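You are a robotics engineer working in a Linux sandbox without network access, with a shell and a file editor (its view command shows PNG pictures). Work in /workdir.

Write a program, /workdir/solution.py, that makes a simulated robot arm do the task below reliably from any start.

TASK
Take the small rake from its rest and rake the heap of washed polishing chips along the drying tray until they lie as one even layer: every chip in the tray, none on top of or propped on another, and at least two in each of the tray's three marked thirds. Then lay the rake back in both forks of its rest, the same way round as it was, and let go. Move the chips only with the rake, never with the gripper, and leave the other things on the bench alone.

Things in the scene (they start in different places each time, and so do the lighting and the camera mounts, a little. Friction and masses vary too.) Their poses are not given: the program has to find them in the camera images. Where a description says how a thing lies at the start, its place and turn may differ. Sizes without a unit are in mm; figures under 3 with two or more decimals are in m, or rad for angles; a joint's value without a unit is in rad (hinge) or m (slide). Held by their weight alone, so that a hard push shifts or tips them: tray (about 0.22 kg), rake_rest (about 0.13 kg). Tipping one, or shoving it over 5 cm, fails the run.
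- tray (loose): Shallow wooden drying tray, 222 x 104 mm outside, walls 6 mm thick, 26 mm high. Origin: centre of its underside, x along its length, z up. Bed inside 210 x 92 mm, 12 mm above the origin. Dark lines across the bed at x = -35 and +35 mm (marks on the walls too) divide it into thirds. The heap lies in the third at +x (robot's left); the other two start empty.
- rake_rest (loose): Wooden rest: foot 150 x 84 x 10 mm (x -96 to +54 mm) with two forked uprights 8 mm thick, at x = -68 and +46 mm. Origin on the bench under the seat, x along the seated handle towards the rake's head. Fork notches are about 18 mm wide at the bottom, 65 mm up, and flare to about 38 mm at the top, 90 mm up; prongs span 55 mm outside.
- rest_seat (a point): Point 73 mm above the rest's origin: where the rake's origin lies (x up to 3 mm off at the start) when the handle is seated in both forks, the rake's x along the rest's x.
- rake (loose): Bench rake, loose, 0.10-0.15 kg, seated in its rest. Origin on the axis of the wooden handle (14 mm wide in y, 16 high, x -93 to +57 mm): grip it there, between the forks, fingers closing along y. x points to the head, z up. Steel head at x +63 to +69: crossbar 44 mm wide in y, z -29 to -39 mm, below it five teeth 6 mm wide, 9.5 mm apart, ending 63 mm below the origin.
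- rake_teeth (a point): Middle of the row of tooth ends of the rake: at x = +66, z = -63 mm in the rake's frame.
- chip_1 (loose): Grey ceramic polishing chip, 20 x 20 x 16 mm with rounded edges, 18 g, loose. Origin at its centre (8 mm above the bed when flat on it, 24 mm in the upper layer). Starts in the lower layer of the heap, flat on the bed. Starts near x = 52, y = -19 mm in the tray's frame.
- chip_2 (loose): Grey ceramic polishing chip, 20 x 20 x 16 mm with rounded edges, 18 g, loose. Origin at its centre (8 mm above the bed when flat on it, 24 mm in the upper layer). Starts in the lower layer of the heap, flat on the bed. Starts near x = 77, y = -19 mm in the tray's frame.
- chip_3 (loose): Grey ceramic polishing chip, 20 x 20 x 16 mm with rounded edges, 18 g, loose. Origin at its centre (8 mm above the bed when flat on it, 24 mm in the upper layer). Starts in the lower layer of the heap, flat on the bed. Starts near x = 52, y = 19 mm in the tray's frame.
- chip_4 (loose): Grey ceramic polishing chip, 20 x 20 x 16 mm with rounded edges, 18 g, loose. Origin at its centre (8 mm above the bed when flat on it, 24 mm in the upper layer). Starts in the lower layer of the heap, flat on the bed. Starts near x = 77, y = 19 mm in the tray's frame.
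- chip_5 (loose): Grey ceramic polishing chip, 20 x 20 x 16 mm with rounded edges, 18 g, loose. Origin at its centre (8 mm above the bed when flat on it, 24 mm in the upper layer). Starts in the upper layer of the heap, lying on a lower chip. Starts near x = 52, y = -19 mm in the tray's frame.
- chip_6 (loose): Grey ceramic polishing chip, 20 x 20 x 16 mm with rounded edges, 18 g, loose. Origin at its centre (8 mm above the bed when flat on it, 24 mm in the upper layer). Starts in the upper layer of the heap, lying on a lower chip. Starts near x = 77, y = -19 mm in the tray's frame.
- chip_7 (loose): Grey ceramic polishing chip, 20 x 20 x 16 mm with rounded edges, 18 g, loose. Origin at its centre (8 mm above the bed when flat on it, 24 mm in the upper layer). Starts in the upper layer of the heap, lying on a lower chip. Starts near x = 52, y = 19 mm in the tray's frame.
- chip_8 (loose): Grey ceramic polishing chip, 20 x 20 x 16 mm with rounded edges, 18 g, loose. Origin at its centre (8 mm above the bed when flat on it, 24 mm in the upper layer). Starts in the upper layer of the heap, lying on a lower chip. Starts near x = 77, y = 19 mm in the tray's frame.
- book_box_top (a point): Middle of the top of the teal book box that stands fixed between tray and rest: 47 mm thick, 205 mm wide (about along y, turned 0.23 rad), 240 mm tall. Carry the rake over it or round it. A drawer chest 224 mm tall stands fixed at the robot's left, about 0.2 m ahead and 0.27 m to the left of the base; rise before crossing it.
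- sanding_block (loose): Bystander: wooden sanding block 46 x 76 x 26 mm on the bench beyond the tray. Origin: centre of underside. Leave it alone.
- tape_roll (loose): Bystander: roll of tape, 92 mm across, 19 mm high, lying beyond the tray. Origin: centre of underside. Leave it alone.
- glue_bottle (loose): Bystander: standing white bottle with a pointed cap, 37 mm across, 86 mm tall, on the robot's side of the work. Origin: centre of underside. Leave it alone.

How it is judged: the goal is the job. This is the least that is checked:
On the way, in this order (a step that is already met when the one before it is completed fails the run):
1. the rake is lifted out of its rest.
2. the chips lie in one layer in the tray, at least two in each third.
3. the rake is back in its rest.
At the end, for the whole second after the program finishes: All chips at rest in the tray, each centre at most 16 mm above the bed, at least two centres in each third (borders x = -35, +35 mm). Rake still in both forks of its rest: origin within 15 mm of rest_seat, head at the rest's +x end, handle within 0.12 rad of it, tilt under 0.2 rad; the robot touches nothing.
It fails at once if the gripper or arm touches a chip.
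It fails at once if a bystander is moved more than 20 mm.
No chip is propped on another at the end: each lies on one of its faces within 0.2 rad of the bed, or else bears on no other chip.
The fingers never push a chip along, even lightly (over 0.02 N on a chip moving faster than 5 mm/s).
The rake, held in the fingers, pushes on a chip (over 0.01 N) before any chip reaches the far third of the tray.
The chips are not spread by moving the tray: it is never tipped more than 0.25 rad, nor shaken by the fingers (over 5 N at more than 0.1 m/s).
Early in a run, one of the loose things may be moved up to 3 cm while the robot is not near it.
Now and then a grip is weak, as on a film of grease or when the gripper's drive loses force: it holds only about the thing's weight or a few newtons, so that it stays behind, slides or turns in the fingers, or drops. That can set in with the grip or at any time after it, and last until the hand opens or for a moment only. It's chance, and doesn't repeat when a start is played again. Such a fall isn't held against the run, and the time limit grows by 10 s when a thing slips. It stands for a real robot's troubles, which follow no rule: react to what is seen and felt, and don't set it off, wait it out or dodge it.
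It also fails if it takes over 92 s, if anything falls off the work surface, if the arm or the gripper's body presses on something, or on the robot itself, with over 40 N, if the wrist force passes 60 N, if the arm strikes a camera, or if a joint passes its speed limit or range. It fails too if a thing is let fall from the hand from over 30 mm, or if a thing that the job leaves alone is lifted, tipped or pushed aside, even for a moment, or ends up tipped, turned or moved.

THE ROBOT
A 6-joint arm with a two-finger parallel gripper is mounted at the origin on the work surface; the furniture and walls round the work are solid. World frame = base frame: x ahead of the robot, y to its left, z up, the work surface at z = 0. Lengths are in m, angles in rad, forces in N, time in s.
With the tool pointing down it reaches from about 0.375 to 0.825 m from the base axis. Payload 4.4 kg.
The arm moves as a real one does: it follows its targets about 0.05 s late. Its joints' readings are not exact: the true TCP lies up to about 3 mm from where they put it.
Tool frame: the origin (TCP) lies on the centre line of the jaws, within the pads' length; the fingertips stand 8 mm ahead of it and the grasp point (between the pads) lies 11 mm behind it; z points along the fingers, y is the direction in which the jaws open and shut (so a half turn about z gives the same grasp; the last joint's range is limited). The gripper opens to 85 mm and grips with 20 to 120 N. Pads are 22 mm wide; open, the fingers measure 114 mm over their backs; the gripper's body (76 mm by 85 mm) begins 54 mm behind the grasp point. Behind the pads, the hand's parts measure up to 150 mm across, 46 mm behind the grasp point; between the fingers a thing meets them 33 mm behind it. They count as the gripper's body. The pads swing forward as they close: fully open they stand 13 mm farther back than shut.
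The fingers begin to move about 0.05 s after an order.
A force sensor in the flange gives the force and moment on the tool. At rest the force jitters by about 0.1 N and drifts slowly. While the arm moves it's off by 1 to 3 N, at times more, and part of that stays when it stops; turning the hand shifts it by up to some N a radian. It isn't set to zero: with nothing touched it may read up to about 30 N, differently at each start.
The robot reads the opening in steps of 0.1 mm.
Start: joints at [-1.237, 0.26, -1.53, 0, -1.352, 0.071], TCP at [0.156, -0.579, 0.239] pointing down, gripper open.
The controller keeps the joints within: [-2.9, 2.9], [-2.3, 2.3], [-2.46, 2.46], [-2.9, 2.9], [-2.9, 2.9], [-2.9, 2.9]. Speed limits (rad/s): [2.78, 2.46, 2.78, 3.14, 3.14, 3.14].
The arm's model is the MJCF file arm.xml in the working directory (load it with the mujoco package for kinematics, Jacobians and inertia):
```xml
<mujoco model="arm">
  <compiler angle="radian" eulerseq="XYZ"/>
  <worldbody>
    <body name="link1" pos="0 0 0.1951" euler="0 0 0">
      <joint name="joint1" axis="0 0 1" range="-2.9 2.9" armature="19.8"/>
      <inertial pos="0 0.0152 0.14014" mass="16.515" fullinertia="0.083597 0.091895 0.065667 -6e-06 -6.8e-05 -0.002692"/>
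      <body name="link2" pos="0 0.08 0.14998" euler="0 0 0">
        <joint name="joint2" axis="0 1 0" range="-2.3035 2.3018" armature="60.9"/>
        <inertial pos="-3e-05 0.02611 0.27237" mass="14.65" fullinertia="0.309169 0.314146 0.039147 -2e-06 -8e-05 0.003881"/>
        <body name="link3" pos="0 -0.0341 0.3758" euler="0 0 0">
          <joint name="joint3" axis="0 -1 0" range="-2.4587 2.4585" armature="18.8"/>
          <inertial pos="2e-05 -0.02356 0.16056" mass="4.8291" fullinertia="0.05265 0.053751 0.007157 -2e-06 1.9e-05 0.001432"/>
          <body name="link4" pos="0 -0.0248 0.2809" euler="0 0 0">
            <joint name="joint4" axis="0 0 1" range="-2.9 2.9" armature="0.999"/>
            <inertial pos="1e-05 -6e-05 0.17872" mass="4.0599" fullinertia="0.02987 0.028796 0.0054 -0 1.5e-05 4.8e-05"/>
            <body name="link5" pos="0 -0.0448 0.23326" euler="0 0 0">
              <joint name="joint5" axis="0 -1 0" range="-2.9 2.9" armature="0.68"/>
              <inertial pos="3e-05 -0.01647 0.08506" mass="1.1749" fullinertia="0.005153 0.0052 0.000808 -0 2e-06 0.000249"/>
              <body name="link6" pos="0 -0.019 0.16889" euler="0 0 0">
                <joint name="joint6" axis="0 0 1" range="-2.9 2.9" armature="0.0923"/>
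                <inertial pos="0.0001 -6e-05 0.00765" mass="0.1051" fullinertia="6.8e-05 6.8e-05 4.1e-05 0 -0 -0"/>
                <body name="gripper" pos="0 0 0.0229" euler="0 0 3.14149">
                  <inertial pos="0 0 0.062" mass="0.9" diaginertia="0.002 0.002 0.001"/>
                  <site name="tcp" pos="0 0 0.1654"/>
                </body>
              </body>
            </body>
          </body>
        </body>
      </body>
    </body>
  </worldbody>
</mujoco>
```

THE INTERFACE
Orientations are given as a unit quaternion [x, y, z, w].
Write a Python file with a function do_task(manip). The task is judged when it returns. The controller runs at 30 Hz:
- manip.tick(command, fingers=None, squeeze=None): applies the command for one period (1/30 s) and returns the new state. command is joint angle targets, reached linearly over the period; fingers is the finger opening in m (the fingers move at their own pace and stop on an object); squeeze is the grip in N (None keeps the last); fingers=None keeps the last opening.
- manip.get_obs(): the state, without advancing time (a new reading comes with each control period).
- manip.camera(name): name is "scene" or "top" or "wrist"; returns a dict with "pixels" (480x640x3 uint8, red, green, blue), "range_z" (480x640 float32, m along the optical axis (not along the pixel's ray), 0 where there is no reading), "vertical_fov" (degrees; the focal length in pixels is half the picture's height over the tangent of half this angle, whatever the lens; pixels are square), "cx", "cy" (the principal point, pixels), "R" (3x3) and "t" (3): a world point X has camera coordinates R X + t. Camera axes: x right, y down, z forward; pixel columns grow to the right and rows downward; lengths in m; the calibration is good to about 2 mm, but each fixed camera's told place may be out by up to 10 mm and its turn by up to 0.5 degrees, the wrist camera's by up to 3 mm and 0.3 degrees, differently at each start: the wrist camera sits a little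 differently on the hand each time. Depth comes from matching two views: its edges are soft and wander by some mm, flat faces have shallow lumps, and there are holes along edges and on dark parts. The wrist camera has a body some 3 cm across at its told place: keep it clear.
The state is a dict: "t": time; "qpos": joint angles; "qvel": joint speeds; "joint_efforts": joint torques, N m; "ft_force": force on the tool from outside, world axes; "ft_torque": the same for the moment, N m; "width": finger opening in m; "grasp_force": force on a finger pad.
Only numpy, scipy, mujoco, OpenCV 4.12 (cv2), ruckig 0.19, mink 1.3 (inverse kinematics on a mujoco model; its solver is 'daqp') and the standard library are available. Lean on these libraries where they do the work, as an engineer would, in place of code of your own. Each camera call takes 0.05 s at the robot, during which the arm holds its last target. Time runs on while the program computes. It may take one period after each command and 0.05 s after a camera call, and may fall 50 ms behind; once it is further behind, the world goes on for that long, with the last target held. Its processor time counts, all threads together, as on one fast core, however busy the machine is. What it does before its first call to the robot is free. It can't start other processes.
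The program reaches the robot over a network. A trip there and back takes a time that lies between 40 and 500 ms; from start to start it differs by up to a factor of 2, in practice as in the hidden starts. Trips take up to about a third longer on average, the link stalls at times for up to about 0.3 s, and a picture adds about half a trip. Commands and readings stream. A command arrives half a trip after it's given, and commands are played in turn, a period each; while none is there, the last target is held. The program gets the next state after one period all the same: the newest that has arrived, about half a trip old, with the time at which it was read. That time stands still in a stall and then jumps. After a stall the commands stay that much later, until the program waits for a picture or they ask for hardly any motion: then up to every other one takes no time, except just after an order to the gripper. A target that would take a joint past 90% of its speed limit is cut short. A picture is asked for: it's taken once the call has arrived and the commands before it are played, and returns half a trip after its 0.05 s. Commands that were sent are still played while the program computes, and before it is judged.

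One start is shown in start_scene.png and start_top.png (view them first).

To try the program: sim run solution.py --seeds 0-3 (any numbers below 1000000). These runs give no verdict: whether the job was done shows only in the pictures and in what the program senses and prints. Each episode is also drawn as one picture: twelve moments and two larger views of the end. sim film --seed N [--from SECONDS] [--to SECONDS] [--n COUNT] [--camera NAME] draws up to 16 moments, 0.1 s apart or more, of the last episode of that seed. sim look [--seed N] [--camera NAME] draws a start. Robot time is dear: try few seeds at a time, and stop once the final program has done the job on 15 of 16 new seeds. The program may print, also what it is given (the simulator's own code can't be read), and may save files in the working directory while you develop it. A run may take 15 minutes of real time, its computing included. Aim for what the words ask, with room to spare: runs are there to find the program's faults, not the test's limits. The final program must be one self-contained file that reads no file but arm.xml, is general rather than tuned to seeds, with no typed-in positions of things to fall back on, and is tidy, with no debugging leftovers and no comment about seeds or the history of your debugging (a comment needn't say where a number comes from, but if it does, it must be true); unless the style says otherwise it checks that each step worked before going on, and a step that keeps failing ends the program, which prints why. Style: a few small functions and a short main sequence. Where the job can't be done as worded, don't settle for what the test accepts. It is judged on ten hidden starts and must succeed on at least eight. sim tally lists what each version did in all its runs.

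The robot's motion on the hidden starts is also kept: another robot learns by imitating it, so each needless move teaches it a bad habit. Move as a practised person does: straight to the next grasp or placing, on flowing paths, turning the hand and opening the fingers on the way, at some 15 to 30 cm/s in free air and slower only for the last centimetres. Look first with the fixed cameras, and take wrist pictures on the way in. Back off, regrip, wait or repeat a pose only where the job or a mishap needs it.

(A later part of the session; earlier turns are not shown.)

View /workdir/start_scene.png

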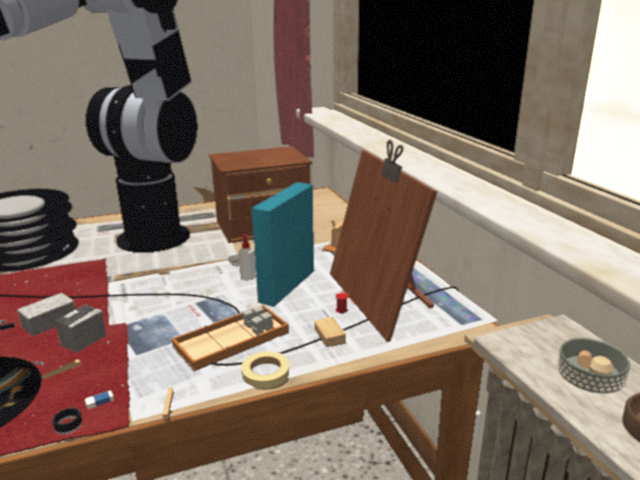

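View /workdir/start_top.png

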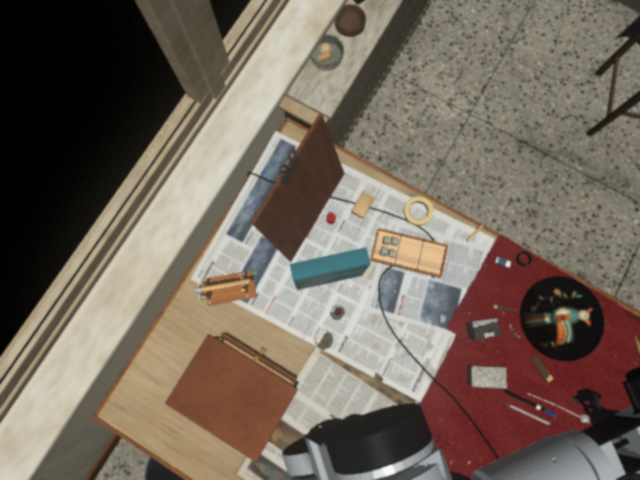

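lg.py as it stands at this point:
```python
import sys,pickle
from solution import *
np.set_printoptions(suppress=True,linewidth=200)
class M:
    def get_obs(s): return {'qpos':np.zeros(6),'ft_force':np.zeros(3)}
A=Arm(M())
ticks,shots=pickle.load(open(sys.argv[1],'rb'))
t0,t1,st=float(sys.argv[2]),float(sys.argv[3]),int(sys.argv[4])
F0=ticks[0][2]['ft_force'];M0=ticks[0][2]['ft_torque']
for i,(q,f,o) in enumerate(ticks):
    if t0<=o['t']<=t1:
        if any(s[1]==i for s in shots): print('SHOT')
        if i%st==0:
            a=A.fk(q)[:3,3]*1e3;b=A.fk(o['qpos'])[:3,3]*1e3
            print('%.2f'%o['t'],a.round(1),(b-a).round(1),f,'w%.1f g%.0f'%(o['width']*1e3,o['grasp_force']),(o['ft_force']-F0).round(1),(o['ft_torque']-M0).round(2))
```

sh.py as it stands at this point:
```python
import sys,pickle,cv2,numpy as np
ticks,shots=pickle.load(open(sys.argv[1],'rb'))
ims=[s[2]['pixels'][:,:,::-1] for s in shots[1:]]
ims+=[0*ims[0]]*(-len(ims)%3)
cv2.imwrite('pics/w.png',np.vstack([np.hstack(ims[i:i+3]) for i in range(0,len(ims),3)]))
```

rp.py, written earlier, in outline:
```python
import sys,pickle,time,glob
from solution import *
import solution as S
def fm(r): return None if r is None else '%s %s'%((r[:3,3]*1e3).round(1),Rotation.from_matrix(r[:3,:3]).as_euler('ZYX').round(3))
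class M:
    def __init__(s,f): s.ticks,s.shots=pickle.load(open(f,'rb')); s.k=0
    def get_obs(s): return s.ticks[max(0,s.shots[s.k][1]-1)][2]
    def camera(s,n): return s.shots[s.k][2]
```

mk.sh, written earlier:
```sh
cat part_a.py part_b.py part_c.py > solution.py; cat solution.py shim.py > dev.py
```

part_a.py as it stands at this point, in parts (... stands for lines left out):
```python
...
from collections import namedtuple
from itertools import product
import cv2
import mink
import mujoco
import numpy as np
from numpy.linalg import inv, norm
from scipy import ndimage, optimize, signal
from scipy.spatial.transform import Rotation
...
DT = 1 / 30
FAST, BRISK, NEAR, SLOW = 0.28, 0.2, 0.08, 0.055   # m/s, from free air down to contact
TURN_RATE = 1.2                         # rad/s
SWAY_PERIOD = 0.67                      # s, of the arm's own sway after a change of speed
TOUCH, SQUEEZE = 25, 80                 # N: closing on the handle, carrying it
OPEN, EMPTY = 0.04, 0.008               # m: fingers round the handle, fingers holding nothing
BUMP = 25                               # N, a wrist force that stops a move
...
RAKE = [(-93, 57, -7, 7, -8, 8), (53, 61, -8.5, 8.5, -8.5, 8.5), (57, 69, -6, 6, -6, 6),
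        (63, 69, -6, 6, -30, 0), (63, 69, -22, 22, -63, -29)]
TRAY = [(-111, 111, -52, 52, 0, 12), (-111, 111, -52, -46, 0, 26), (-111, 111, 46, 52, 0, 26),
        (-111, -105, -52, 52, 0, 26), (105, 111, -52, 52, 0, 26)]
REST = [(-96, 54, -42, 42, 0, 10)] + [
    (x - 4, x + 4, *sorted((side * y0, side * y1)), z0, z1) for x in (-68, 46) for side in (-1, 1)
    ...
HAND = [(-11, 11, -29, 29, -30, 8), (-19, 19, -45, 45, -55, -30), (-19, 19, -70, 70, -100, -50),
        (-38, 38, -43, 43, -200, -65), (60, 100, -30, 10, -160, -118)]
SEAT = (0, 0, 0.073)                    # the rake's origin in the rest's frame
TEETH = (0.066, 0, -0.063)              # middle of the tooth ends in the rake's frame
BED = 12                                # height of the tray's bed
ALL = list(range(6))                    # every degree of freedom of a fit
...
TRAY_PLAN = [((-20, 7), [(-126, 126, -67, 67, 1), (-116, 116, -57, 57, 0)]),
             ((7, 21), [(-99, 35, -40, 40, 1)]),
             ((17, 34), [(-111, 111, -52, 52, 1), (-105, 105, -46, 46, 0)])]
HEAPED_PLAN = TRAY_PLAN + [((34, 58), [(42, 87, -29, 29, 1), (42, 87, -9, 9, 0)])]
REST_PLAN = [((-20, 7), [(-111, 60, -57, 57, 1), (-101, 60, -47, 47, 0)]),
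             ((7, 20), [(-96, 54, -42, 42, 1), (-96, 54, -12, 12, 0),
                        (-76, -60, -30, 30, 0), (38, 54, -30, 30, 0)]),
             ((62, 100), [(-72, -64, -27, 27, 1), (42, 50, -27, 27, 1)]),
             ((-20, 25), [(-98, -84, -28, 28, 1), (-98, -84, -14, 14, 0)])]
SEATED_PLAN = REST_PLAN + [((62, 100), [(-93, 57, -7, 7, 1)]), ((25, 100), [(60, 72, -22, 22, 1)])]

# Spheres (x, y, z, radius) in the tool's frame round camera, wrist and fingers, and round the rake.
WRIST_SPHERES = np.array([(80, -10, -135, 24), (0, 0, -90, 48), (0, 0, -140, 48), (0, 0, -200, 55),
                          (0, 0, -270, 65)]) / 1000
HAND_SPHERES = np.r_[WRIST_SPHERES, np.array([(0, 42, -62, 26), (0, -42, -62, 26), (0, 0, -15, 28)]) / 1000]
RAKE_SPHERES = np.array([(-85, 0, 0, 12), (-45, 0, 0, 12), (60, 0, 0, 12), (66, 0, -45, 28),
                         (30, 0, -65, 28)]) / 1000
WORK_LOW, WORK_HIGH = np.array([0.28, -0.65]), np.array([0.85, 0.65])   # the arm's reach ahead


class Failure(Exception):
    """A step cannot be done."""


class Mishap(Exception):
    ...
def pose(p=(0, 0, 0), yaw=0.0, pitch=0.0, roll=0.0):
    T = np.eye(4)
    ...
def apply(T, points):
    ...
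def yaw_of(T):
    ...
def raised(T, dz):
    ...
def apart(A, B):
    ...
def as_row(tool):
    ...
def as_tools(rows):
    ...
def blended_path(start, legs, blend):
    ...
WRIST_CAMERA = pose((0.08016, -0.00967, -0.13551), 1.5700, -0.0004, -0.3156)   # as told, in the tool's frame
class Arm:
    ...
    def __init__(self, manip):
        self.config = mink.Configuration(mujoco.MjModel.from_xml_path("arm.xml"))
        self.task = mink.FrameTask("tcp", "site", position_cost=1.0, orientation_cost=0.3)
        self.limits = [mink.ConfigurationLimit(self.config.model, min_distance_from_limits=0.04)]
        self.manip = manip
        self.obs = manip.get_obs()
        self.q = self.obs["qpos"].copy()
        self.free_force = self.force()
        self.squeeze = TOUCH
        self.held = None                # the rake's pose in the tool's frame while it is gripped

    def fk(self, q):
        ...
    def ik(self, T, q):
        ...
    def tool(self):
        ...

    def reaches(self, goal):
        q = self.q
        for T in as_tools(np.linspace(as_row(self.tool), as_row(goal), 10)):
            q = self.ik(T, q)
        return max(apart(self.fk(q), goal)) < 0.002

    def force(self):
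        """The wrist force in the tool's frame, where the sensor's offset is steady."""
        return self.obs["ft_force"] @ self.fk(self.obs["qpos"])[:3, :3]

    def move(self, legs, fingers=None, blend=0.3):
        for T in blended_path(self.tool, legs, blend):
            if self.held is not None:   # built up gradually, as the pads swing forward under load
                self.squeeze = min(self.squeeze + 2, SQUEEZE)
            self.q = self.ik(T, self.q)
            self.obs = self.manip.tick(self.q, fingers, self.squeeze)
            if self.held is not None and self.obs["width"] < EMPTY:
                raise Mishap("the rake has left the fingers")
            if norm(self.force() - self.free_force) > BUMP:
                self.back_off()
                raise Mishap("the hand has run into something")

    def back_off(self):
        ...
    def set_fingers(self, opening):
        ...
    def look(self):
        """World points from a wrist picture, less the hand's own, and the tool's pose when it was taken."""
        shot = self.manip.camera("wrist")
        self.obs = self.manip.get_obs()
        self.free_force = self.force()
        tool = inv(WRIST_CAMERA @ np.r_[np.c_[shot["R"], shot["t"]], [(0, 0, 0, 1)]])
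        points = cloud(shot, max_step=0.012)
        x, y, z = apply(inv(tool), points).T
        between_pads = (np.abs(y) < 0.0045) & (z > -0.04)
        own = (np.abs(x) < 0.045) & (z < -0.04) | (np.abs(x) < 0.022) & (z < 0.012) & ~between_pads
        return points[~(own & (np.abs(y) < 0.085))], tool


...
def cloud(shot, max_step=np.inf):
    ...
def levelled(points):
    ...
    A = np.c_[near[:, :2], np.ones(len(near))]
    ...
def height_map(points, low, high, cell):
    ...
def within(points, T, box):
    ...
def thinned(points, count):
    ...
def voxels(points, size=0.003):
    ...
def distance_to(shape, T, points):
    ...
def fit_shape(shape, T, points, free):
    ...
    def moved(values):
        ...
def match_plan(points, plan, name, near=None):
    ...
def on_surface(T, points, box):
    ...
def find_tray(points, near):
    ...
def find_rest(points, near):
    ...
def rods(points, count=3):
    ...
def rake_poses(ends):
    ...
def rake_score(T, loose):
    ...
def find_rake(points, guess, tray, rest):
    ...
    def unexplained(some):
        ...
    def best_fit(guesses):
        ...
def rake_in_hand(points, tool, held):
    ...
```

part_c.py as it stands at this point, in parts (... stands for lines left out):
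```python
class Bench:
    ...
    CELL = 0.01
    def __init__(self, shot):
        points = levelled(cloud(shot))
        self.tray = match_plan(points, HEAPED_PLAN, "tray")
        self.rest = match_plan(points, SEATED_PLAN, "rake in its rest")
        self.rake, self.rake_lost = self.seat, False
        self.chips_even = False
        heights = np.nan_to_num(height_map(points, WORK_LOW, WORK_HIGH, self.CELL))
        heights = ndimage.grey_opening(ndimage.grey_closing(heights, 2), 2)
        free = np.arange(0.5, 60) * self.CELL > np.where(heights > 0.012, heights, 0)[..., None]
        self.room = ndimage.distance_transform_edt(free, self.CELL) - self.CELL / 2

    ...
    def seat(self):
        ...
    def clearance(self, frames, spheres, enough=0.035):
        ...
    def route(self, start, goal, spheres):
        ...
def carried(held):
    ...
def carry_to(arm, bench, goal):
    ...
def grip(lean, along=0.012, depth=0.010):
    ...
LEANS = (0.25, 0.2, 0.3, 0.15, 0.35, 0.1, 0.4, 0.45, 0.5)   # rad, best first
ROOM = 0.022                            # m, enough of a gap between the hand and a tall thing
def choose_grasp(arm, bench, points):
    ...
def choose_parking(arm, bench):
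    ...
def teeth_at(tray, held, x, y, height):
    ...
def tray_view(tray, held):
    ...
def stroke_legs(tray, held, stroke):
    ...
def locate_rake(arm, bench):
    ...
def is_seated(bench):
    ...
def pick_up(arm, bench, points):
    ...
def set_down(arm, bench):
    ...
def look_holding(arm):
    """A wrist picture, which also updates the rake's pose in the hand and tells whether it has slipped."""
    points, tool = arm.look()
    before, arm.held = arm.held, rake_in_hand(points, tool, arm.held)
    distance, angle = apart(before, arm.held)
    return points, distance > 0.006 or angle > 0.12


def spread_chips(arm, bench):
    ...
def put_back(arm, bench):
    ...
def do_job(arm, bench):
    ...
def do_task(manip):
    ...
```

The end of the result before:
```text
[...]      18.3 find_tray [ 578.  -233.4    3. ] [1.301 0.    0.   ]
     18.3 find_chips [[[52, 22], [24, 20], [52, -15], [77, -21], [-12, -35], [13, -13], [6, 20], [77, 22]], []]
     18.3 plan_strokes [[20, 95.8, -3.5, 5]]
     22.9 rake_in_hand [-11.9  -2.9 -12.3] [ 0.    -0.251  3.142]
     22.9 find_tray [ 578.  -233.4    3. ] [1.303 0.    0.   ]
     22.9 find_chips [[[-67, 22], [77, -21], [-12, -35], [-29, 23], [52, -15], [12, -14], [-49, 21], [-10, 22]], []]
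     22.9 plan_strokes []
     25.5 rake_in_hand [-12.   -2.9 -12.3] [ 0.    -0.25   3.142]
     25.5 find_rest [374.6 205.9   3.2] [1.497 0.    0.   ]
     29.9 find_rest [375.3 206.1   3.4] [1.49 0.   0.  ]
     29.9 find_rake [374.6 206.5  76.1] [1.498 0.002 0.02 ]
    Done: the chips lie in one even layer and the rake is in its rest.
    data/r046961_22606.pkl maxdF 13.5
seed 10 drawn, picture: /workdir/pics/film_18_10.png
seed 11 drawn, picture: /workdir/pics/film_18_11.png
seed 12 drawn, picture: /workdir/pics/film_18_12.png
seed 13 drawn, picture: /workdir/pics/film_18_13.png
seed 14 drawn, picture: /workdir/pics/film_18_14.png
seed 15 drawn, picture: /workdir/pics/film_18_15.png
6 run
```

```bash
cd /workdir; python - <<'E'
s=open('part_a.py').read()
old=s[s.index('    def force(self)'):s.index('    def move(')]
s=s.replace(old,'')
s=s.replace("        self.free_force = self.force()\n","")
s=s.replace("""blend=0.3):
        for T in""","""blend=0.3):
        for T in""")
s=s.replace("""            if norm(self.force() - self.free_force) > BUMP:
""","""            self.offset += 0.02 * (self.obs["ft_force"] - self.offset)
            if norm(self.obs["ft_force"] - self.offset) > BUMP:
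""")
s=s.replace("""        self.squeeze = TOUCH
        self.held""","""        self.offset = self.obs["ft_force"].copy()   # the force sensor's reading in free air, which drifts
        self.squeeze = TOUCH
        self.held""")
s=s.replace("        self.obs = self.manip.get_obs()\n        tool","        tool")
s=s.replace("np.array([0.28, -0.65])","np.array([0.2, -0.65])")
open('part_a.py','w').write(s)
s=open('part_c.py').read()
s=s.replace("""        heights = np.nan_to_num(height_map(points, WORK""","""        robot = (points[:, 0] < 0.3) & (points[:, 1] < 0.1)
        heights = np.nan_to_num(height_map(points[~robot], WORK""")
s=s.replace("""    distance, angle = apart(before, arm.held)
    return points, distance > 0.006 or angle > 0.12""","""    slide = norm((arm.held - before)[[0, 2], 3])
    return points, slide > 0.006 or apart(before, arm.held)[1] > 0.12""")
open('part_c.py','w').write(s)
E
sh mk.sh; python lg.py data/r078497_22604.pkl 11 24 4 | cut -c1-60; python sh.py data/r046961_22606.pkl
```

View /workdir/pics/w.png

```text
SHOT
11.38 [ 504.7 -303.2  175.5] [ 1.3 -0.2  1.6] None w12.5 g78
11.52 [ 508.1 -299.7  173.6] [-2.1 -3.7  3.5] None w12.5 g78
11.65 [ 517.7 -290.   168.1] [-11.5 -13.    8.8] None w12.5 
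11.78 [ 528.7 -278.9  161.8] [-16.4 -16.   10.2] None w12.5 
11.91 [ 543.8 -263.6  153.2] [-21.8 -18.1   8.7] None w12.5 
12.05 [ 561.1 -246.   143.3] [-22.1 -19.    8.8] None w12.5 
12.18 [ 578.5 -228.4  133.4] [-19.7 -18.8  10.2] None w12.5 
12.32 [ 594.8 -211.9  123.4] [-17.9 -17.2  10.2] None w12.5 
12.45 [ 604.8 -201.7  113.2] [-11.2 -10.4  10.3] None w12.5 
12.57 [ 611.7 -194.7  103.8] [-6.9 -6.7  9.7] None w12.5 g78
12.71 [ 616.4 -191.4   96.4] [-6.1 -4.   7.2] None w12.5 g78
12.85 [ 617.7 -194.7   91.9] [-2.   3.6  4.7] None w12.5 g78
12.98 [ 618.7 -199.1   88.9] [-0.3  7.3  3.5] None w12.5 g78
13.12 [ 620.1 -205.1   87.7] [-0.3  9.7  1.8] None w12.5 g78
13.25 [ 621.7 -212.2   87.6] [-0.1  9.6  0.2] None w12.5 g78
13.38 [ 623.3 -219.4   87.6] [1.  8.8 0.1] None w12.5 g78 [ 
13.52 [ 624.9 -226.5   87.6] [0.1 8.1 0.1] None w12.5 g78 [ 
13.65 [ 626.5 -233.7   87.6] [-1.   7.9 -0.2] None w12.5 g78
13.78 [ 628.2 -240.8   87.6] [-1.4  8.3 -0.1] None w12.5 g78
13.91 [ 629.8 -248.    87.6] [-1.5  8.2  0.1] None w12.5 g78
14.05 [ 631.4 -255.1   87.6] [-1.6  7.7  0.1] None w12.5 g78
14.18 [ 633.  -262.3   87.6] [-1.7  7.7 -0. ] None w12.5 g78
14.31 [ 634.6 -269.4   87.6] [-1.8  8.2 -0. ] None w12.5 g78
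14.44 [ 636.3 -276.6   87.6] [-1.8  8.2 -0. ] None w12.5 g78
14.57 [ 637.9 -283.7   87.6] [-1.8  8.1 -0. ] None w12.5 g78
14.72 [ 639.  -288.7   88.9] [-1.3  5.5 -1.3] None w12.5 g78
14.85 [ 639.5 -291.    93.7] [-0.5  1.9 -6. ] None w12.5 g78
14.97 [ 639.4 -292.4   99.8] [-0.8  1.9 -9.8] None w12.5 g78
15.12 [ 633.8 -284.1  104.2] [ 4.4 -7.7 -9.5] None w12.5 g78
15.25 [ 624.9 -270.7  108.2] [ 11.3 -19.8  -6.3] None w12.5 
15.38 [ 614.3 -254.7  111.2] [ 10.7 -23.8  -3.1] None w12.5 
15.51 [ 600.3 -233.9  111.4] [ 15.2 -31.    3. ] None w12.5 
15.64 [ 590.  -218.5  108.2] [ 13.  -27.7   7.6] None w12.5 
15.78 [ 583.9 -209.3  102.5] [  5.1 -16.3  12.3] None w12.5 
15.92 [ 579.2 -202.6   97.6] [  5.9 -13.6  13.4] None w12.5 
16.04 [ 578.8 -204.2   93. ] [ 1.3 -2.7  7.6] None w12.5 g78
16.07 [ 579.8 -208.5   89.6] [-1.1  3.2  8.8] None w12.5 g78
16.31 [ 581.  -213.9   87.8] [-4.7 11.1  3.2] None w12.5 g78
16.45 [ 582.6 -220.9   87.6] [-4.1 15.8  2. ] None w12.5 g78
16.57 [ 584.2 -228.    87.6] [-2.7 16.4  0.5] None w12.5 g78
16.72 [ 585.9 -235.2   87.6] [-1.  14.6 -1.3] None w12.5 g78
16.85 [ 587.5 -242.3   87.6] [-1.8 15.1 -1. ] None w12.5 g78
16.98 [ 589.1 -249.5   87.6] [-2.1 15.  -0.2] None w12.5 g78
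17.11 [ 590.7 -256.6   87.6] [-2.6 15.1  0.3] None w12.5 g78
17.25 [ 592.3 -263.8   87.6] [-2.9 14.5  0.1] None w12.5 g78
17.38 [ 594.  -270.9   87.6] [-3.2 15.  -0.1] None w12.5 g78
17.51 [ 595.6 -278.1   87.6] [-3.3 14.9 -0.2] None w12.5 g78
17.65 [ 597.2 -285.2   87.6] [-3.2 14.4 -0. ] None w12.5 g78
17.77 [ 598.8 -292.3   87.7] [-3.3 14.7 -0. ] None w12.5 g78
17.91 [ 599.8 -296.7   89.3] [-2.7 12.1 -1.7] None w12.5 g78
18.04 [ 600.3 -299.    94.5] [-1.7  7.2 -6.9] None w12.5 g78
18.18 [ 599.4 -301.5  101.5] [  0.4   4.4 -13.6] None w12.5 
18.32 [ 590.  -302.9  111.9] [  9.1   4.5 -21. ] None w12.5 
18.45 [ 576.7 -304.8  124.9] [ 21.6   4.5 -28.8] None w12.5 
18.57 [ 560.3 -307.4  138.6] [ 34.9   3.1 -30.8] None w12.5 
18.71 [ 539.2 -310.7  153. ] [ 41.1   4.7 -28.3] None w12.5 
18.85 [ 523.8 -313.1  163.5] [ 38.8   4.8 -20.3] None w12.5 
18.98 [ 514.6 -314.5  169.6] [ 27.4   2.7 -12. ] None w12.5 
19.11 [ 507.4 -315.7  174.5] [17.6  1.3 -4.9] None w12.5 g78
19.25 [ 505.7 -315.9  175.6] [10.3  0.   0.3] None w12.5 g78
SHOT
19.80 [ 506.3 -314.9  175.1] [-1.7 -0.6 -1.1] None w12.5 g78
19.93 [ 511.5 -306.7  170.5] [-6.7 -8.6  3.4] None w12.5 g78
20.07 [ 519.2 -294.4  163.7] [ -7.4 -13.    7.5] None w12.5 
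20.19 [ 528.6 -279.5  155.4] [ -8.  -13.4   9.8] None w12.5 
20.31 [ 541.1 -259.8  144.5] [-11.3 -19.4  14.7] None w12.5 
20.31 [ 553.9 -239.3  133.1] [-24.1 -39.8  26. ] None w12.5 
20.59 [ 564.9 -222.   121.9] [-26.9 -38.6  22.6] None w12.5 
20.73 [ 571.1 -212.1  110.9] [-20.7 -37.9  28.6] None w12.5 
20.87 [ 576.  -204.4  100. ] [-13.1 -22.1  26.6] None w12.5 
20.99 [ 578.1 -201.    90.1] [ -8.5 -11.6  23.2] None w12.5 
21.12 [ 578.5 -202.1   82.2] [-4.6 -4.1 19.6] None w12.5 g78
21.25 [ 579.7 -207.3   77.4] [-2.1  5.8 15.7] None w12.5 g78
21.40 [ 581.1 -213.6   74.2] [-2.8 13.   9.6] None w12.5 g78
21.53 [ 583.  -222.1   72.8] [-6.1 21.1  3.7] None w12.5 g78
21.66 [ 585.4 -232.4   72.8] [-8.9 25.9 -1.3] None w12.5 g78
21.79 [ 587.7 -242.8   72.8] [-5.7 26.1 -1.9] None w12.5 g78
21.93 [ 590.1 -253.2   72.8] [-3.2 24.7 -0.6] None w12.5 g78
22.07 [ 592.4 -263.6   72.8] [-4.  23.6 -0. ] None w12.5 g78
22.19 [ 594.8 -274.    72.8] [-4.9 24.2 -0.2] None w12.5 g78
22.33 [ 597.  -283.6   73.1] [-5.  22.9 -0.6] None w12.5 g78
22.47 [ 598.1 -288.5   76.2] [-3.8 17.3 -3.5] None w12.5 g78
22.60 [ 598.9 -292.3   82.2] [-2.3 10.8 -9.4] None w12.5 g78
22.73 [ 599.4 -294.5   89.5] [ -1.5   6.1 -16.2] None w12.5 
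22.87 [ 598.  -294.5   99.4] [ -0.7   4.1 -22.4] None w12.5 
23.00 [ 588.8 -296.7  111.8] [  9.1   3.4 -28.6] None w12.5 
23.13 [ 575.8 -299.7  124.9] [ 22.4   5.6 -32.5] None w12.5 
23.26 [ 559.6 -303.5  138.7] [ 37.5   6.7 -30.9] None w12.5 
23.40 [ 539.  -308.3  153.1] [ 44.3   7.7 -28.4] None w12.5 
23.52 [ 523.7 -311.9  163.6] [ 43.    9.1 -26.2] None w12.5 
23.66 [ 514.7 -314.   169.8] [ 32.6   6.7 -18.9] None w12.5 
23.80 [ 507.5 -315.7  174.6] [19.1  3.5 -9. ] None w12.5 g78
23.93 [ 505.9 -316.1  175.8] [11.5  1.2 -1.4] None w12.5 g78
```

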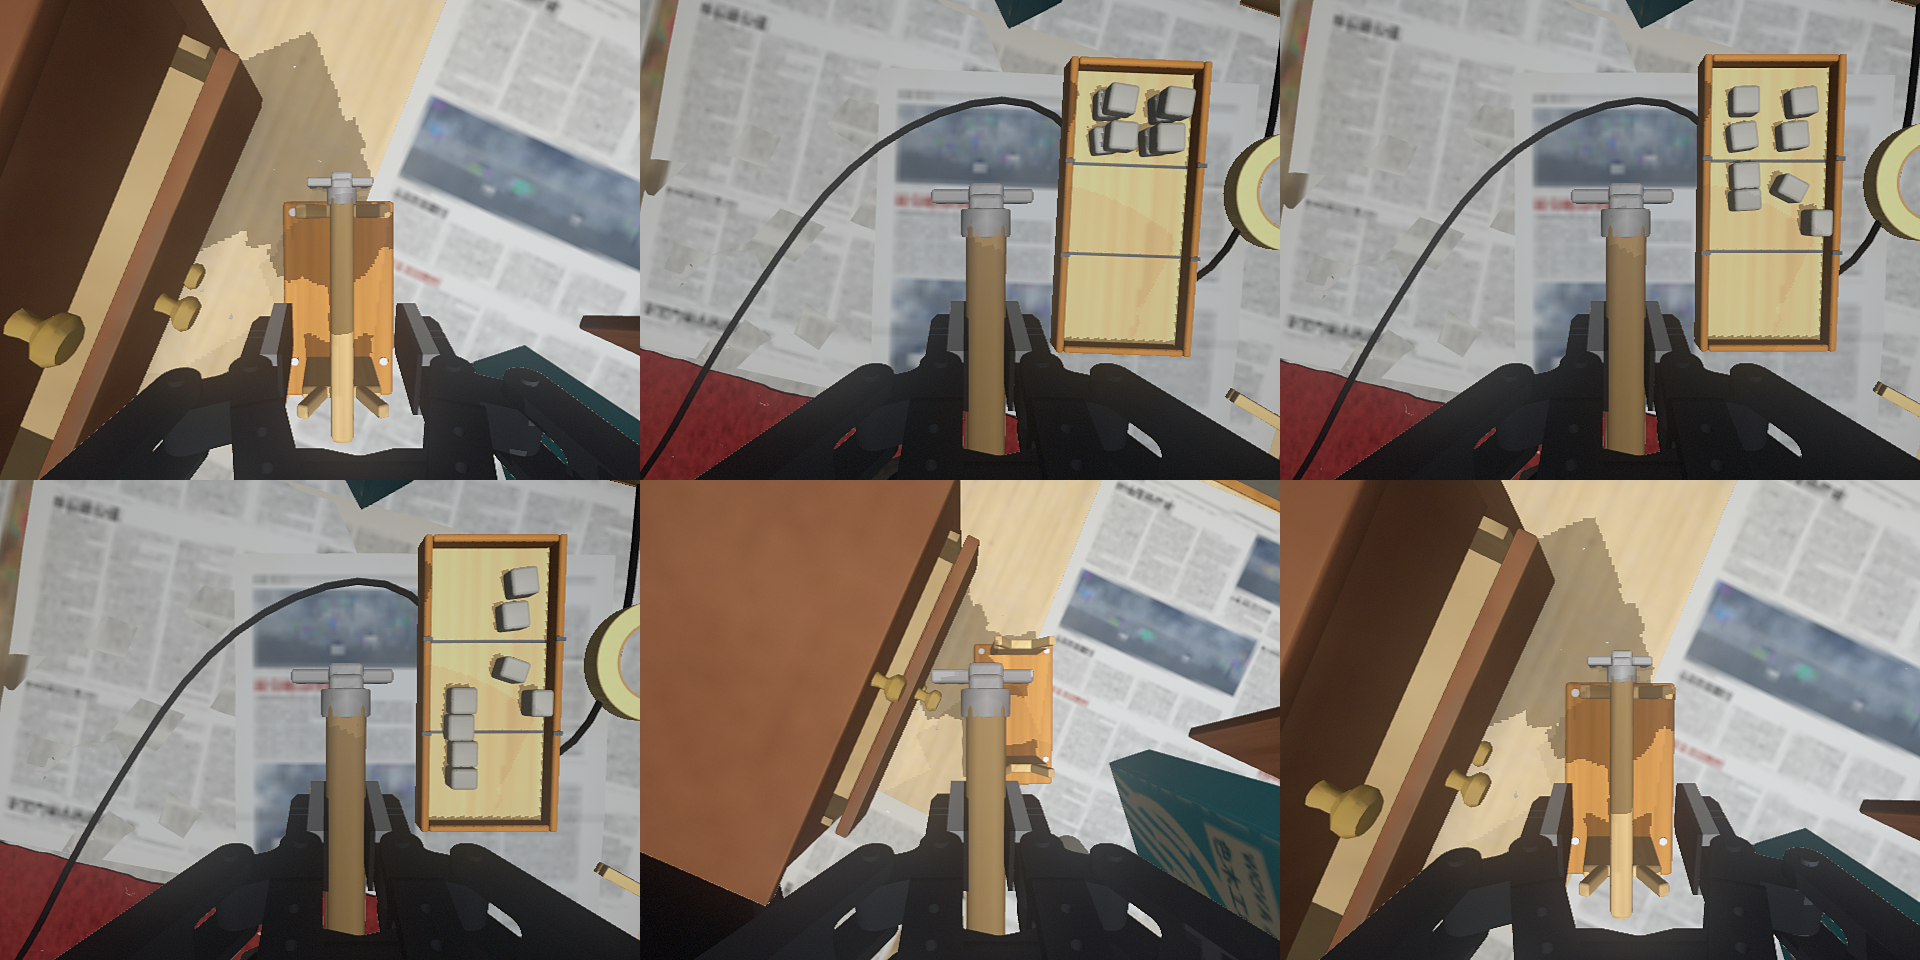

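```bash
cd /workdir; cat > brief.sh <<'E'
grep -v -E "find_rest|find_tray|drawn" | cut -c1-175
E
sim run dev.py --seeds 10,12,13,16-20 > log1.txt; sh brief.sh < log1.txt
```

```text
seed 10: ran (33.87 s, 1.22 s of it while the program computed)
  peaks (forces smoothed over 0.04 s; joint_speed as a share of its limit): {'wrist_N': 10.61, 'joint_speed': 0.33}
  printed:
      4.7 find_rake [524.2 352.8  72.3] [ 1.782 -0.003  0.029]
      4.7 choose_grasp [524.  353.7  69.4] [ 1.782 -0.303  3.142]
     11.0 rake_in_hand [ 0.  -1.8 -2.4] [ 0.    -0.3    3.142]
     11.0 find_chips [None, [[51, 17], [77, -18], [77, 21], [51, -17]]]
     11.0 plan_strokes [[-20, 98.5, -10.6, 20], [20, 98, -11.3, 20]]
     19.6 rake_in_hand [-0.1 -2.  -2.4] [ 0.    -0.299  3.142]
     19.6 find_chips [[[26, -17], [9, 19], [9, -15], [52, 22], [52, -17], [27, 22], [77, -17], [77, 18]], []]
     19.6 plan_strokes [[-20, 96.2, -2.5, 5]]
     24.5 rake_in_hand [ 0.5 -2.3 -2.3] [ 0.    -0.301  3.142]
     24.5 find_chips [[[-29, -17], [26, 23], [77, 18], [-9, -17], [-67, -13], [52, 22], [-48, -15], [8, 19]], []]
     24.5 plan_strokes []
     27.8 rake_in_hand [-0.2 -2.  -2.5] [ 0.    -0.3    3.142]
     32.0 find_rake [521.  352.9  72.3] [ 1.782 -0.004  0.003]
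    Done: the chips lie in one even layer and the rake is in its rest.
    data/r127583_22691.pkl maxdF 11.6
seed 12: ran (39.63 s, 1.76 s of it while the program computed)
  peaks (forces smoothed over 0.04 s; joint_speed as a share of its limit): {'wrist_N': 10.8, 'joint_speed': 0.33}
  printed:
      4.5 find_rake [485.  300.7  76. ] [ 1.349e+00 -1.000e-03  2.500e-02]
      4.5 choose_grasp [488.2 314.9  66.4] [ 1.349 -0.251  3.142]
     10.6 rake_in_hand [-13.  -1.  -9.] [ 0.    -0.318  3.142]
     10.6 find_chips [None, [[51, 23], [52, -21], [78, -21], [76, 18]]]
     10.6 plan_strokes [[-20, 98.6, -10.3, 20], [20, 97.3, -10.8, 20]]
     19.2 rake_in_hand [-12.5  -0.5  -8.8] [ 0.    -0.319  3.142]
     19.2 find_chips [[[52, 23], [-2, 8], [27, -23], [77, -16], [76, 23], [8, -21], [-16, 25], [51, -21]], []]
     19.2 plan_strokes [[20, 95.8, -3.5, 5]]
     23.8 rake_in_hand [-12.6  -0.1  -8.8] [ 0.    -0.318  3.142]
     23.8 find_chips [[[77, -16], [-19, 1], [-11, 24], [27, -23], [-31, 25], [52, -21], [8, -21], [-51, 21]], []]
     23.8 plan_strokes [[20, 8.5, -11.5, 5]]
     27.2 rake_in_hand [-11.8  -0.5  -8.6] [ 0.    -0.32   3.142]
     27.2 find_chips [[[8, -21], [-37, 25], [27, -23], [-19, 1], [51, -21], [77, -16], [-55, 20], [-18, 24]], []]
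     27.2 plan_strokes [[20, 1.5, -13.5, 5]]
     30.4 rake_in_hand [-13.1  -0.9  -9. ] [ 0.    -0.318  3.142]
     30.4 find_chips [[[-19, 24], [77, -16], [27, -23], [-57, 20], [8, -20], [-22, 0], [51, -20], [-39, 24]], []]
     30.4 plan_strokes []
     33.8 rake_in_hand [-12.2  -0.8  -8.7] [ 0.    -0.32   3.142]
     37.7 find_rake [483.1 299.7  76. ] [ 1.351 -0.     0.004]
    Done: the chips lie in one even layer and the rake is in its rest.
    data/r061422_22702.pkl maxdF 11.3
seed 13: ran (33.57 s, 1.07 s of it while the program computed)
  peaks (forces smoothed over 0.04 s; joint_speed as a share of its limit): {'wrist_N': 9.97, 'joint_speed': 0.46}
  printed:
      4.4 find_rake [405.8 304.9  75.8] [ 1.271 -0.004 -0.008]
      4.4 choose_grasp [409.5 316.9  77.7] [1.271 0.296 3.142]
     10.5 rake_in_hand [-10.4   1.2   8.2] [0.    0.293 3.142]
     10.5 find_chips [None, [[54, -22], [77, 19], [53, 18], [78, -18]]]
     10.5 plan_strokes [[-20, 98.7, -7.72, 20], [20, 98.4, -8.59, 20]]
     18.8 rake_in_hand [-10.4   1.5   8.2] [0.    0.293 3.142]
     18.8 find_chips [[[28, -14], [29, 21], [51, 21], [78, 23], [-7, 21], [77, -22], [11, -25], [51, -19]], []]
     18.8 plan_strokes [[20, 96.2, -2.5, 5]]
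     23.5 rake_in_hand [-10.4   1.1   8.3] [0.    0.293 3.142]
     23.5 find_chips [[[-48, 22], [28, -14], [77, -22], [-30, 22], [11, -25], [-11, 25], [-67, 20], [52, -20]], []]
     23.5 plan_strokes []
     26.8 rake_in_hand [-10.4   1.4   8.3] [0.    0.293 3.142]
     31.9 find_rake [405.2 305.   75.4] [ 1.297 -0.003  0.027]
    Done: the chips lie in one even layer and the rake is in its rest.
    data/r096258_22692.pkl maxdF 11.7
seed 16: ran (32.15 s, 1.28 s of it while the program computed)
  peaks (forces smoothed over 0.04 s; joint_speed as a share of its limit): {'wrist_N': 10.79, 'joint_speed': 0.29}
  printed:
      4.4 find_rake [458.  313.2  74.9] [ 1.788 -0.002  0.035]
      4.4 choose_grasp [454.9 327.4  65.2] [ 1.788 -0.252  3.142]
     10.4 rake_in_hand [-11.8  -0.7 -12.7] [ 0.    -0.252  3.142]
     10.4 find_chips [None, [[76, 16], [77, -15], [53, 22], [52, -18]]]
     10.4 plan_strokes [[-20, 98.2, -9.69, 20], [20, 97.3, -9.44, 20]]
     18.8 rake_in_hand [-11.3  -0.3 -12.6] [ 0.    -0.252  3.142]
     18.8 find_chips [[[53, 17], [11, 17], [78, -21], [51, -17], [8, -14], [25, -13], [76, 18], [29, 15]], []]
     18.8 plan_strokes [[-20, 96.2, -2.5, 5]]
     23.7 rake_in_hand [-11.1  -0.4 -12.5] [ 0.    -0.252  3.142]
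     23.7 find_chips [[[-67, -12], [29, 15], [-29, -17], [11, 17], [76, 18], [-48, -11], [-10, -23], [53, 18]], []]
     23.7 plan_strokes []
     26.7 rake_in_hand [-11.6  -0.3 -12.6] [ 0.    -0.252  3.142]
     30.4 find_rake [455.3 317.1  74.9] [ 1.793 -0.002  0.033]
    Done: the chips lie in one even layer and the rake is in its rest.
    data/r052426_22694.pkl maxdF 13.2
seed 17: ran (32.94 s, 1.13 s of it while the program computed)
  peaks (forces smoothed over 0.04 s; joint_speed as a share of its limit): {'wrist_N': 16.72, 'joint_speed': 0.32}
  printed:
      4.6 find_rake [419.8 355.4  76.7] [ 1.641 -0.002  0.036]
      4.6 choose_grasp [418.8 369.9  67. ] [ 1.641 -0.252  3.142]
     10.8 rake_in_hand [-11.3  -0.5 -14.1] [ 0.    -0.25   3.142]
     10.8 find_chips [None, [[76, -21], [77, 20], [52, -15], [51, 18]]]
     10.8 plan_strokes [[-20, 97.5, -10.2, 20], [20, 98.1, -10.5, 20]]
     19.1 rake_in_hand [-11.2  -0.3 -14.1] [ 0.    -0.251  3.142]
     19.1 find_chips [[[77, -18], [-2, 15], [30, -20], [51, 19], [17, 19], [78, 22], [6, -17], [51, -15]], []]
     19.1 plan_strokes [[20, 96.2, -2.5, 5]]
     23.8 rake_in_hand [-11.   -0.5 -14. ] [ 0.    -0.249  3.142]
     23.8 find_chips [[[51, -15], [-28, 18], [7, -17], [-66, 18], [30, -20], [-9, 22], [-47, 23], [77, -18]], []]
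     23.8 plan_strokes []
     27.2 rake_in_hand [-11.4  -0.4 -14.1] [ 0.    -0.248  3.142]
     31.1 find_rake [419.  355.9  76.7] [ 1.643 -0.003  0.029]
    Done: the chips lie in one even layer and the rake is in its rest.
    data/r090682_22739.pkl maxdF 17.0
seed 18: ran (31.27 s, 1.07 s of it while the program computed)
  peaks (forces smoothed over 0.04 s; joint_speed as a share of its limit): {'wrist_N': 9.18, 'joint_speed': 0.31}
  printed:
      4.4 find_rake [495.1 272.5  75.4] [ 1.615e+00 -3.000e-03 -1.000e-03]
      4.4 choose_grasp [494.5 287.   65.8] [ 1.615 -0.253  3.142]
     10.4 rake_in_hand [-11.9   0.5 -12.7] [ 0.    -0.252  3.142]
     10.4 find_chips [None, [[53, 16], [52, -18], [76, -15], [75, 16]]]
     10.4 plan_strokes [[-20, 97.3, -9.75, 20], [20, 96.4, -9.2, 20]]
     18.5 rake_in_hand [-12.4   0.9 -12.8] [ 0.    -0.251  3.142]
     18.5 find_chips [[[53, -16], [-8, 15], [51, 20], [-23, -28], [78, 16], [78, -17], [-19, -6], [-26, 17]], []]
     18.5 plan_strokes [[20, 96.8, -1.5, 5]]
     23.0 rake_in_hand [-11.9   0.8 -12.6] [ 0.    -0.252  3.142]
     23.0 find_chips [[[-47, 16], [77, -18], [-27, 20], [-23, -28], [-8, 18], [52, -16], [-65, 18], [-21, -5]], []]
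     23.0 plan_strokes []
     25.8 rake_in_hand [-12.    0.6 -12.7] [ 0.    -0.253  3.142]
     29.6 find_rake [493.2 274.7  75.4] [ 1.623 -0.002  0.012]
    Done: the chips lie in one even layer and the rake is in its rest.
    data/r053999_22740.pkl maxdF 12.0
seed 19: ran (37.67 s, 1.16 s of it while the program computed)
  peaks (forces smoothed over 0.04 s; joint_speed as a share of its limit): {'wrist_N': 2.42, 'joint_speed': 0.33}
  printed:
      5.0 find_rake [455.6 386.5  74.6] [ 1.595 -0.007  0.03 ]
      5.0 choose_grasp [455.2 402.4  65.5] [ 1.595 -0.407  3.142]
     11.1 rake_in_hand [ -8.5  -2.1 -13.9] [ 0.    -0.403  3.142]
     11.1 find_chips [None, [[75, 22], [75, -16], [52, 22], [52, -17]]]
     11.1 plan_strokes [[-20, 96.1, -10.4, 20], [20, 95.7, -10, 20]]
     19.3 rake_in_hand [ -8.5  -2.1 -13.8] [ 0.    -0.402  3.142]
     19.3 find_chips [[[52, -18], [28, 18], [77, 19], [28, -15], [51, 16], [10, -14], [9, 17], [76, -20]], []]
     19.3 plan_strokes [[20, 96.2, -2.5, 5]]
     24.1 rake_in_hand [ -8.5  -2.  -13.8] [ 0.    -0.403  3.142]
     24.1 find_chips [[[9, -14], [52, -18], [-49, 20], [-10, 21], [77, -19], [28, -15], [-29, 17], [-67, 18]], [[9, -14]]]
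     24.1 plan_strokes [[-17.8, 30.3, -52.7, 20]]
     28.7 rake_in_hand [ -8.4  -2.  -13.8] [ 0.    -0.403  3.142]
     28.7 find_chips [[[77, -19], [-48, 20], [10, -14], [-29, 17], [29, -15], [-10, 21], [-67, 19], [51, -17]], []]
     28.7 plan_strokes []
     32.2 rake_in_hand [ -8.9  -2.1 -14. ] [ 0.    -0.402  3.142]
     36.0 find_rake [453.9 389.4  74.6] [ 1.585 -0.006  0.037]
    Done: the chips lie in one even layer and the rake is in its rest.
    data/r077946_22751.pkl maxdF 5.5
seed 20: ran (32.8 s, 1.1 s of it while the program computed)
  peaks (forces smoothed over 0.04 s; joint_speed as a share of its limit): {'wrist_N': 9.45, 'joint_speed': 0.32}
  printed:
      4.4 find_rake [432.9 331.5  75.3] [ 1.873 -0.     0.031]
      4.4 choose_grasp [428.6 345.3  65.6] [ 1.873 -0.25   3.142]
     10.8 rake_in_hand [-12.8   0.1 -12.7] [ 0.    -0.249  3.142]
     10.8 find_chips [None, [[76, -18], [54, -22], [53, 17], [77, 17]]]
     10.8 plan_strokes [[-20, 96.7, -8.35, 20], [20, 97.7, -8.74, 20]]
     19.1 rake_in_hand [-12.5  -0.3 -12.7] [ 0.    -0.252  3.142]
     19.1 find_chips [[[9, -20], [52, -22], [27, 13], [9, 10], [78, -23], [26, -19], [77, 20], [52, 20]], []]
     19.1 plan_strokes [[20, 96.2, -2.5, 5]]
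     23.6 rake_in_hand [-12.7  -0.1 -12.8] [ 0.    -0.252  3.142]
     23.6 find_chips [[[-9, 21], [52, -22], [-48, 14], [9, -20], [-29, 21], [78, -23], [-67, 12], [27, -20]], []]
     23.6 plan_strokes []
     27.0 rake_in_hand [-12.8  -0.5 -12.8] [ 0.    -0.251  3.142]
     31.0 find_rake [431.5 331.   75.3] [1.877e+00 1.000e-03 2.400e-02]
    Done: the chips lie in one even layer and the rake is in its rest.
    data/r054456_22751.pkl maxdF 15.4
8 run
```

```bash
cd /workdir; cat > t6.py <<'E'
from rp import *
fs=[f for f in sorted(glob.glob('data/r*.pkl')) if int(f[-9:-4])>22590]
rows=[];ims=[]
for f in fs:
    m=M(f);A=Arm(m);B=Bench(m.camera('top'));m.k=1
    P,tool=A.look();top=B.rest;B.rest=find_rest(P,B.rest)
    print(f,fm(B.rest),(B.rest-top)[:2,3].round(3));
    for sp in (WRIST_SPHERES[:1],WRIST_SPHERES[1:2],WRIST_SPHERES[2:]): print('    ',(1e3*B.clearance([B.seat@grip(l) for l in np.arange(.1,.51,.05)],sp,1)).round())
    for m.k in range(2,len(m.shots)):
        P,tool=A.look()
        if tool[1,3]>0: continue
        B.tray=find_tray(P,B.tray);c=chip_cells(P,B.tray)
        if (c[:,2]>23).sum()>60: continue
        for ce in centres_of(c,8):
            r=[]
            for R in(6.5,5.5,4.5):
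                t=c[norm(c[:,:2]-ce,axis=1)<R];p=np.linalg.lstsq(np.c_[t[:,:2]-ce,np.ones(len(t))],t[:,2],rcond=None)[0];r+=[np.hypot(*p[:2]),p[2]]
            rows.append(r+[t[:,2].max()])
        if '077946' in f:
            im=np.zeros((210,92));im[(c[:,0]+105).astype(int),(c[:,1]+46).astype(int)]=c[:,2]
            ims.append(cv2.resize(cv2.applyColorMap(((im-12)/12*255).clip(0,255).astype(np.uint8),cv2.COLORMAP_TURBO),None,fx=5,fy=5,interpolation=0))
rows=np.array(rows);print(len(rows),np.percentile(rows,[0,50,90,99,100],axis=0).round(2));print(rows[np.argsort(-rows[:,0])[:8]].round(2))
cv2.imwrite('pics/w.png',np.hstack(ims))
E
python t6.py
```

View /workdir/pics/w.png

```text
data/r046961_22606.pkl [378.5 206.2   3.3] [1.482 0.    0.   ] [-0.001 -0.001]
     [25. 27. 30. 34. 37. 39. 41. 43. 46.]
     [26. 27. 27. 26. 25. 23. 22. 20. 19.]
     [42. 43. 44. 45. 46. 47. 49. 51. 52.]
data/r052426_22694.pkl [456.2 317.1   1.9] [1.787 0.    0.   ] [-0.001  0.008]
     [47. 51. 56. 60. 65. 70. 73. 76. 79.]
     [27. 26. 25. 25. 24. 23. 21. 20. 18.]
     [67. 69. 70. 71. 71. 65. 61. 54. 44.]
data/r053999_22740.pkl [495.1 273.8   2.6] [1.619 0.    0.   ] [-0.004 -0.005]
     [ 65.  70.  76.  83.  89.  96. 102. 108. 114.]
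     [27. 27. 26. 25. 24. 23. 21. 20. 18.]
     [56. 52. 49. 46. 38. 28. 19. 10.  1.]
data/r054456_22751.pkl [432.5 330.7   2.6] [1.87 0.   0.  ] [-0.     0.016]
     [48. 52. 54. 57. 56. 55. 55. 55. 56.]
     [28. 27. 26. 25. 24. 23. 22. 20. 18.]
     [45. 47. 49. 51. 53. 55. 58. 60. 60.]
data/r061422_22702.pkl [484.1 299.5   3.3] [1.341 0.    0.   ] [-0.003 -0.003]
     [36. 43. 49. 56. 63. 70. 77. 84. 91.]
     [28. 28. 27. 27. 27. 26. 26. 26. 24.]
     [78. 78. 77. 76. 68. 59. 49. 39. 29.]
data/r063144_22597.pkl [509.5 316.5  -0. ] [1.35 0.   0.  ] [0.01  0.001]
     [-2.  3. 10. 16. 23. 30. 37. 44. 52.]
     [30. 28. 27. 25. 23. 21. 20. 18. 16.]
     [48. 51. 46. 41. 38. 37. 37. 38. 35.]
data/r077946_22751.pkl [455.8 389.6   2. ] [1.622 0.    0.   ] [-0.007 -0.009]
     [-7. -3.  2.  7. 12. 18. 24. 31. 38.]
     [28. 31. 34. 34. 34. 32. 29. 26. 23.]
     [33. 39. 44. 50. 54. 57. 57. 58. 58.]
data/r078497_22604.pkl [449.4 314.9   1.6] [1.703 0.    0.   ] [-0.002 -0.006]
     [57. 63. 66. 69. 71. 71. 71. 72. 73.]
     [26. 26. 25. 24. 23. 22. 20. 19. 17.]
     [63. 65. 67. 69. 69. 69. 59. 47. 35.]
data/r090682_22739.pkl [419.1 355.1   4. ] [1.637 0.    0.   ] [ 0.004 -0.002]
     [31. 37. 43. 49. 55. 60. 62. 61. 59.]
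     [30. 30. 30. 30. 30. 31. 31. 29. 27.]
     [42. 42. 42. 42. 43. 43. 44. 44. 45.]
data/r096258_22692.pkl [405.6 303.2   3. ] [1.275 0.    0.   ] [-0.009  0.   ]
     [53. 49. 45. 41. 38. 36. 33. 31. 29.]
     [3. 3. 3. 2. 3. 3. 3. 4. 4.]
     [12. 12. 14. 15. 16. 17. 18. 20. 20.]
data/r127583_22691.pkl [523.5 353.7  -0.4] [1.778 0.    0.   ] [-0.006 -0.003]
     [-11.  -5.   0.   5.  11.  16.  22.  28.  34.]
     [17. 19. 20. 21. 20. 20. 19. 18. 17.]
     [20. 24. 28. 32. 33. 23. 14.  6. -3.]
200 [[ 0.   15.62  0.   15.71  0.01 15.75 16.26]
 [ 0.03 16.53  0.03 16.54  0.04 16.54 17.11]
 [ 0.05 20.22  0.06 20.27  0.07 20.29 20.83]
 [ 0.11 20.45  0.07 20.5   0.1  20.52 21.08]
 [ 0.17 20.62  0.11 20.65  0.1  20.65 21.13]]
[[ 0.17 20.01  0.09 20.14  0.04 20.17 20.72]
 [ 0.15 19.4   0.11 19.54  0.06 19.61 20.48]
 [ 0.11 20.17  0.06 20.29  0.05 20.34 20.97]
 [ 0.08 20.23  0.06 20.26  0.08 20.24 20.72]
 [ 0.07 20.03  0.07 20.09  0.06 20.09 20.77]
 [ 0.07 20.23  0.03 20.3   0.02 20.31 20.89]
 [ 0.07 20.04  0.04 20.17  0.03 20.19 20.53]
 [ 0.07 20.24  0.06 20.31  0.06 20.35 21.07]]
```

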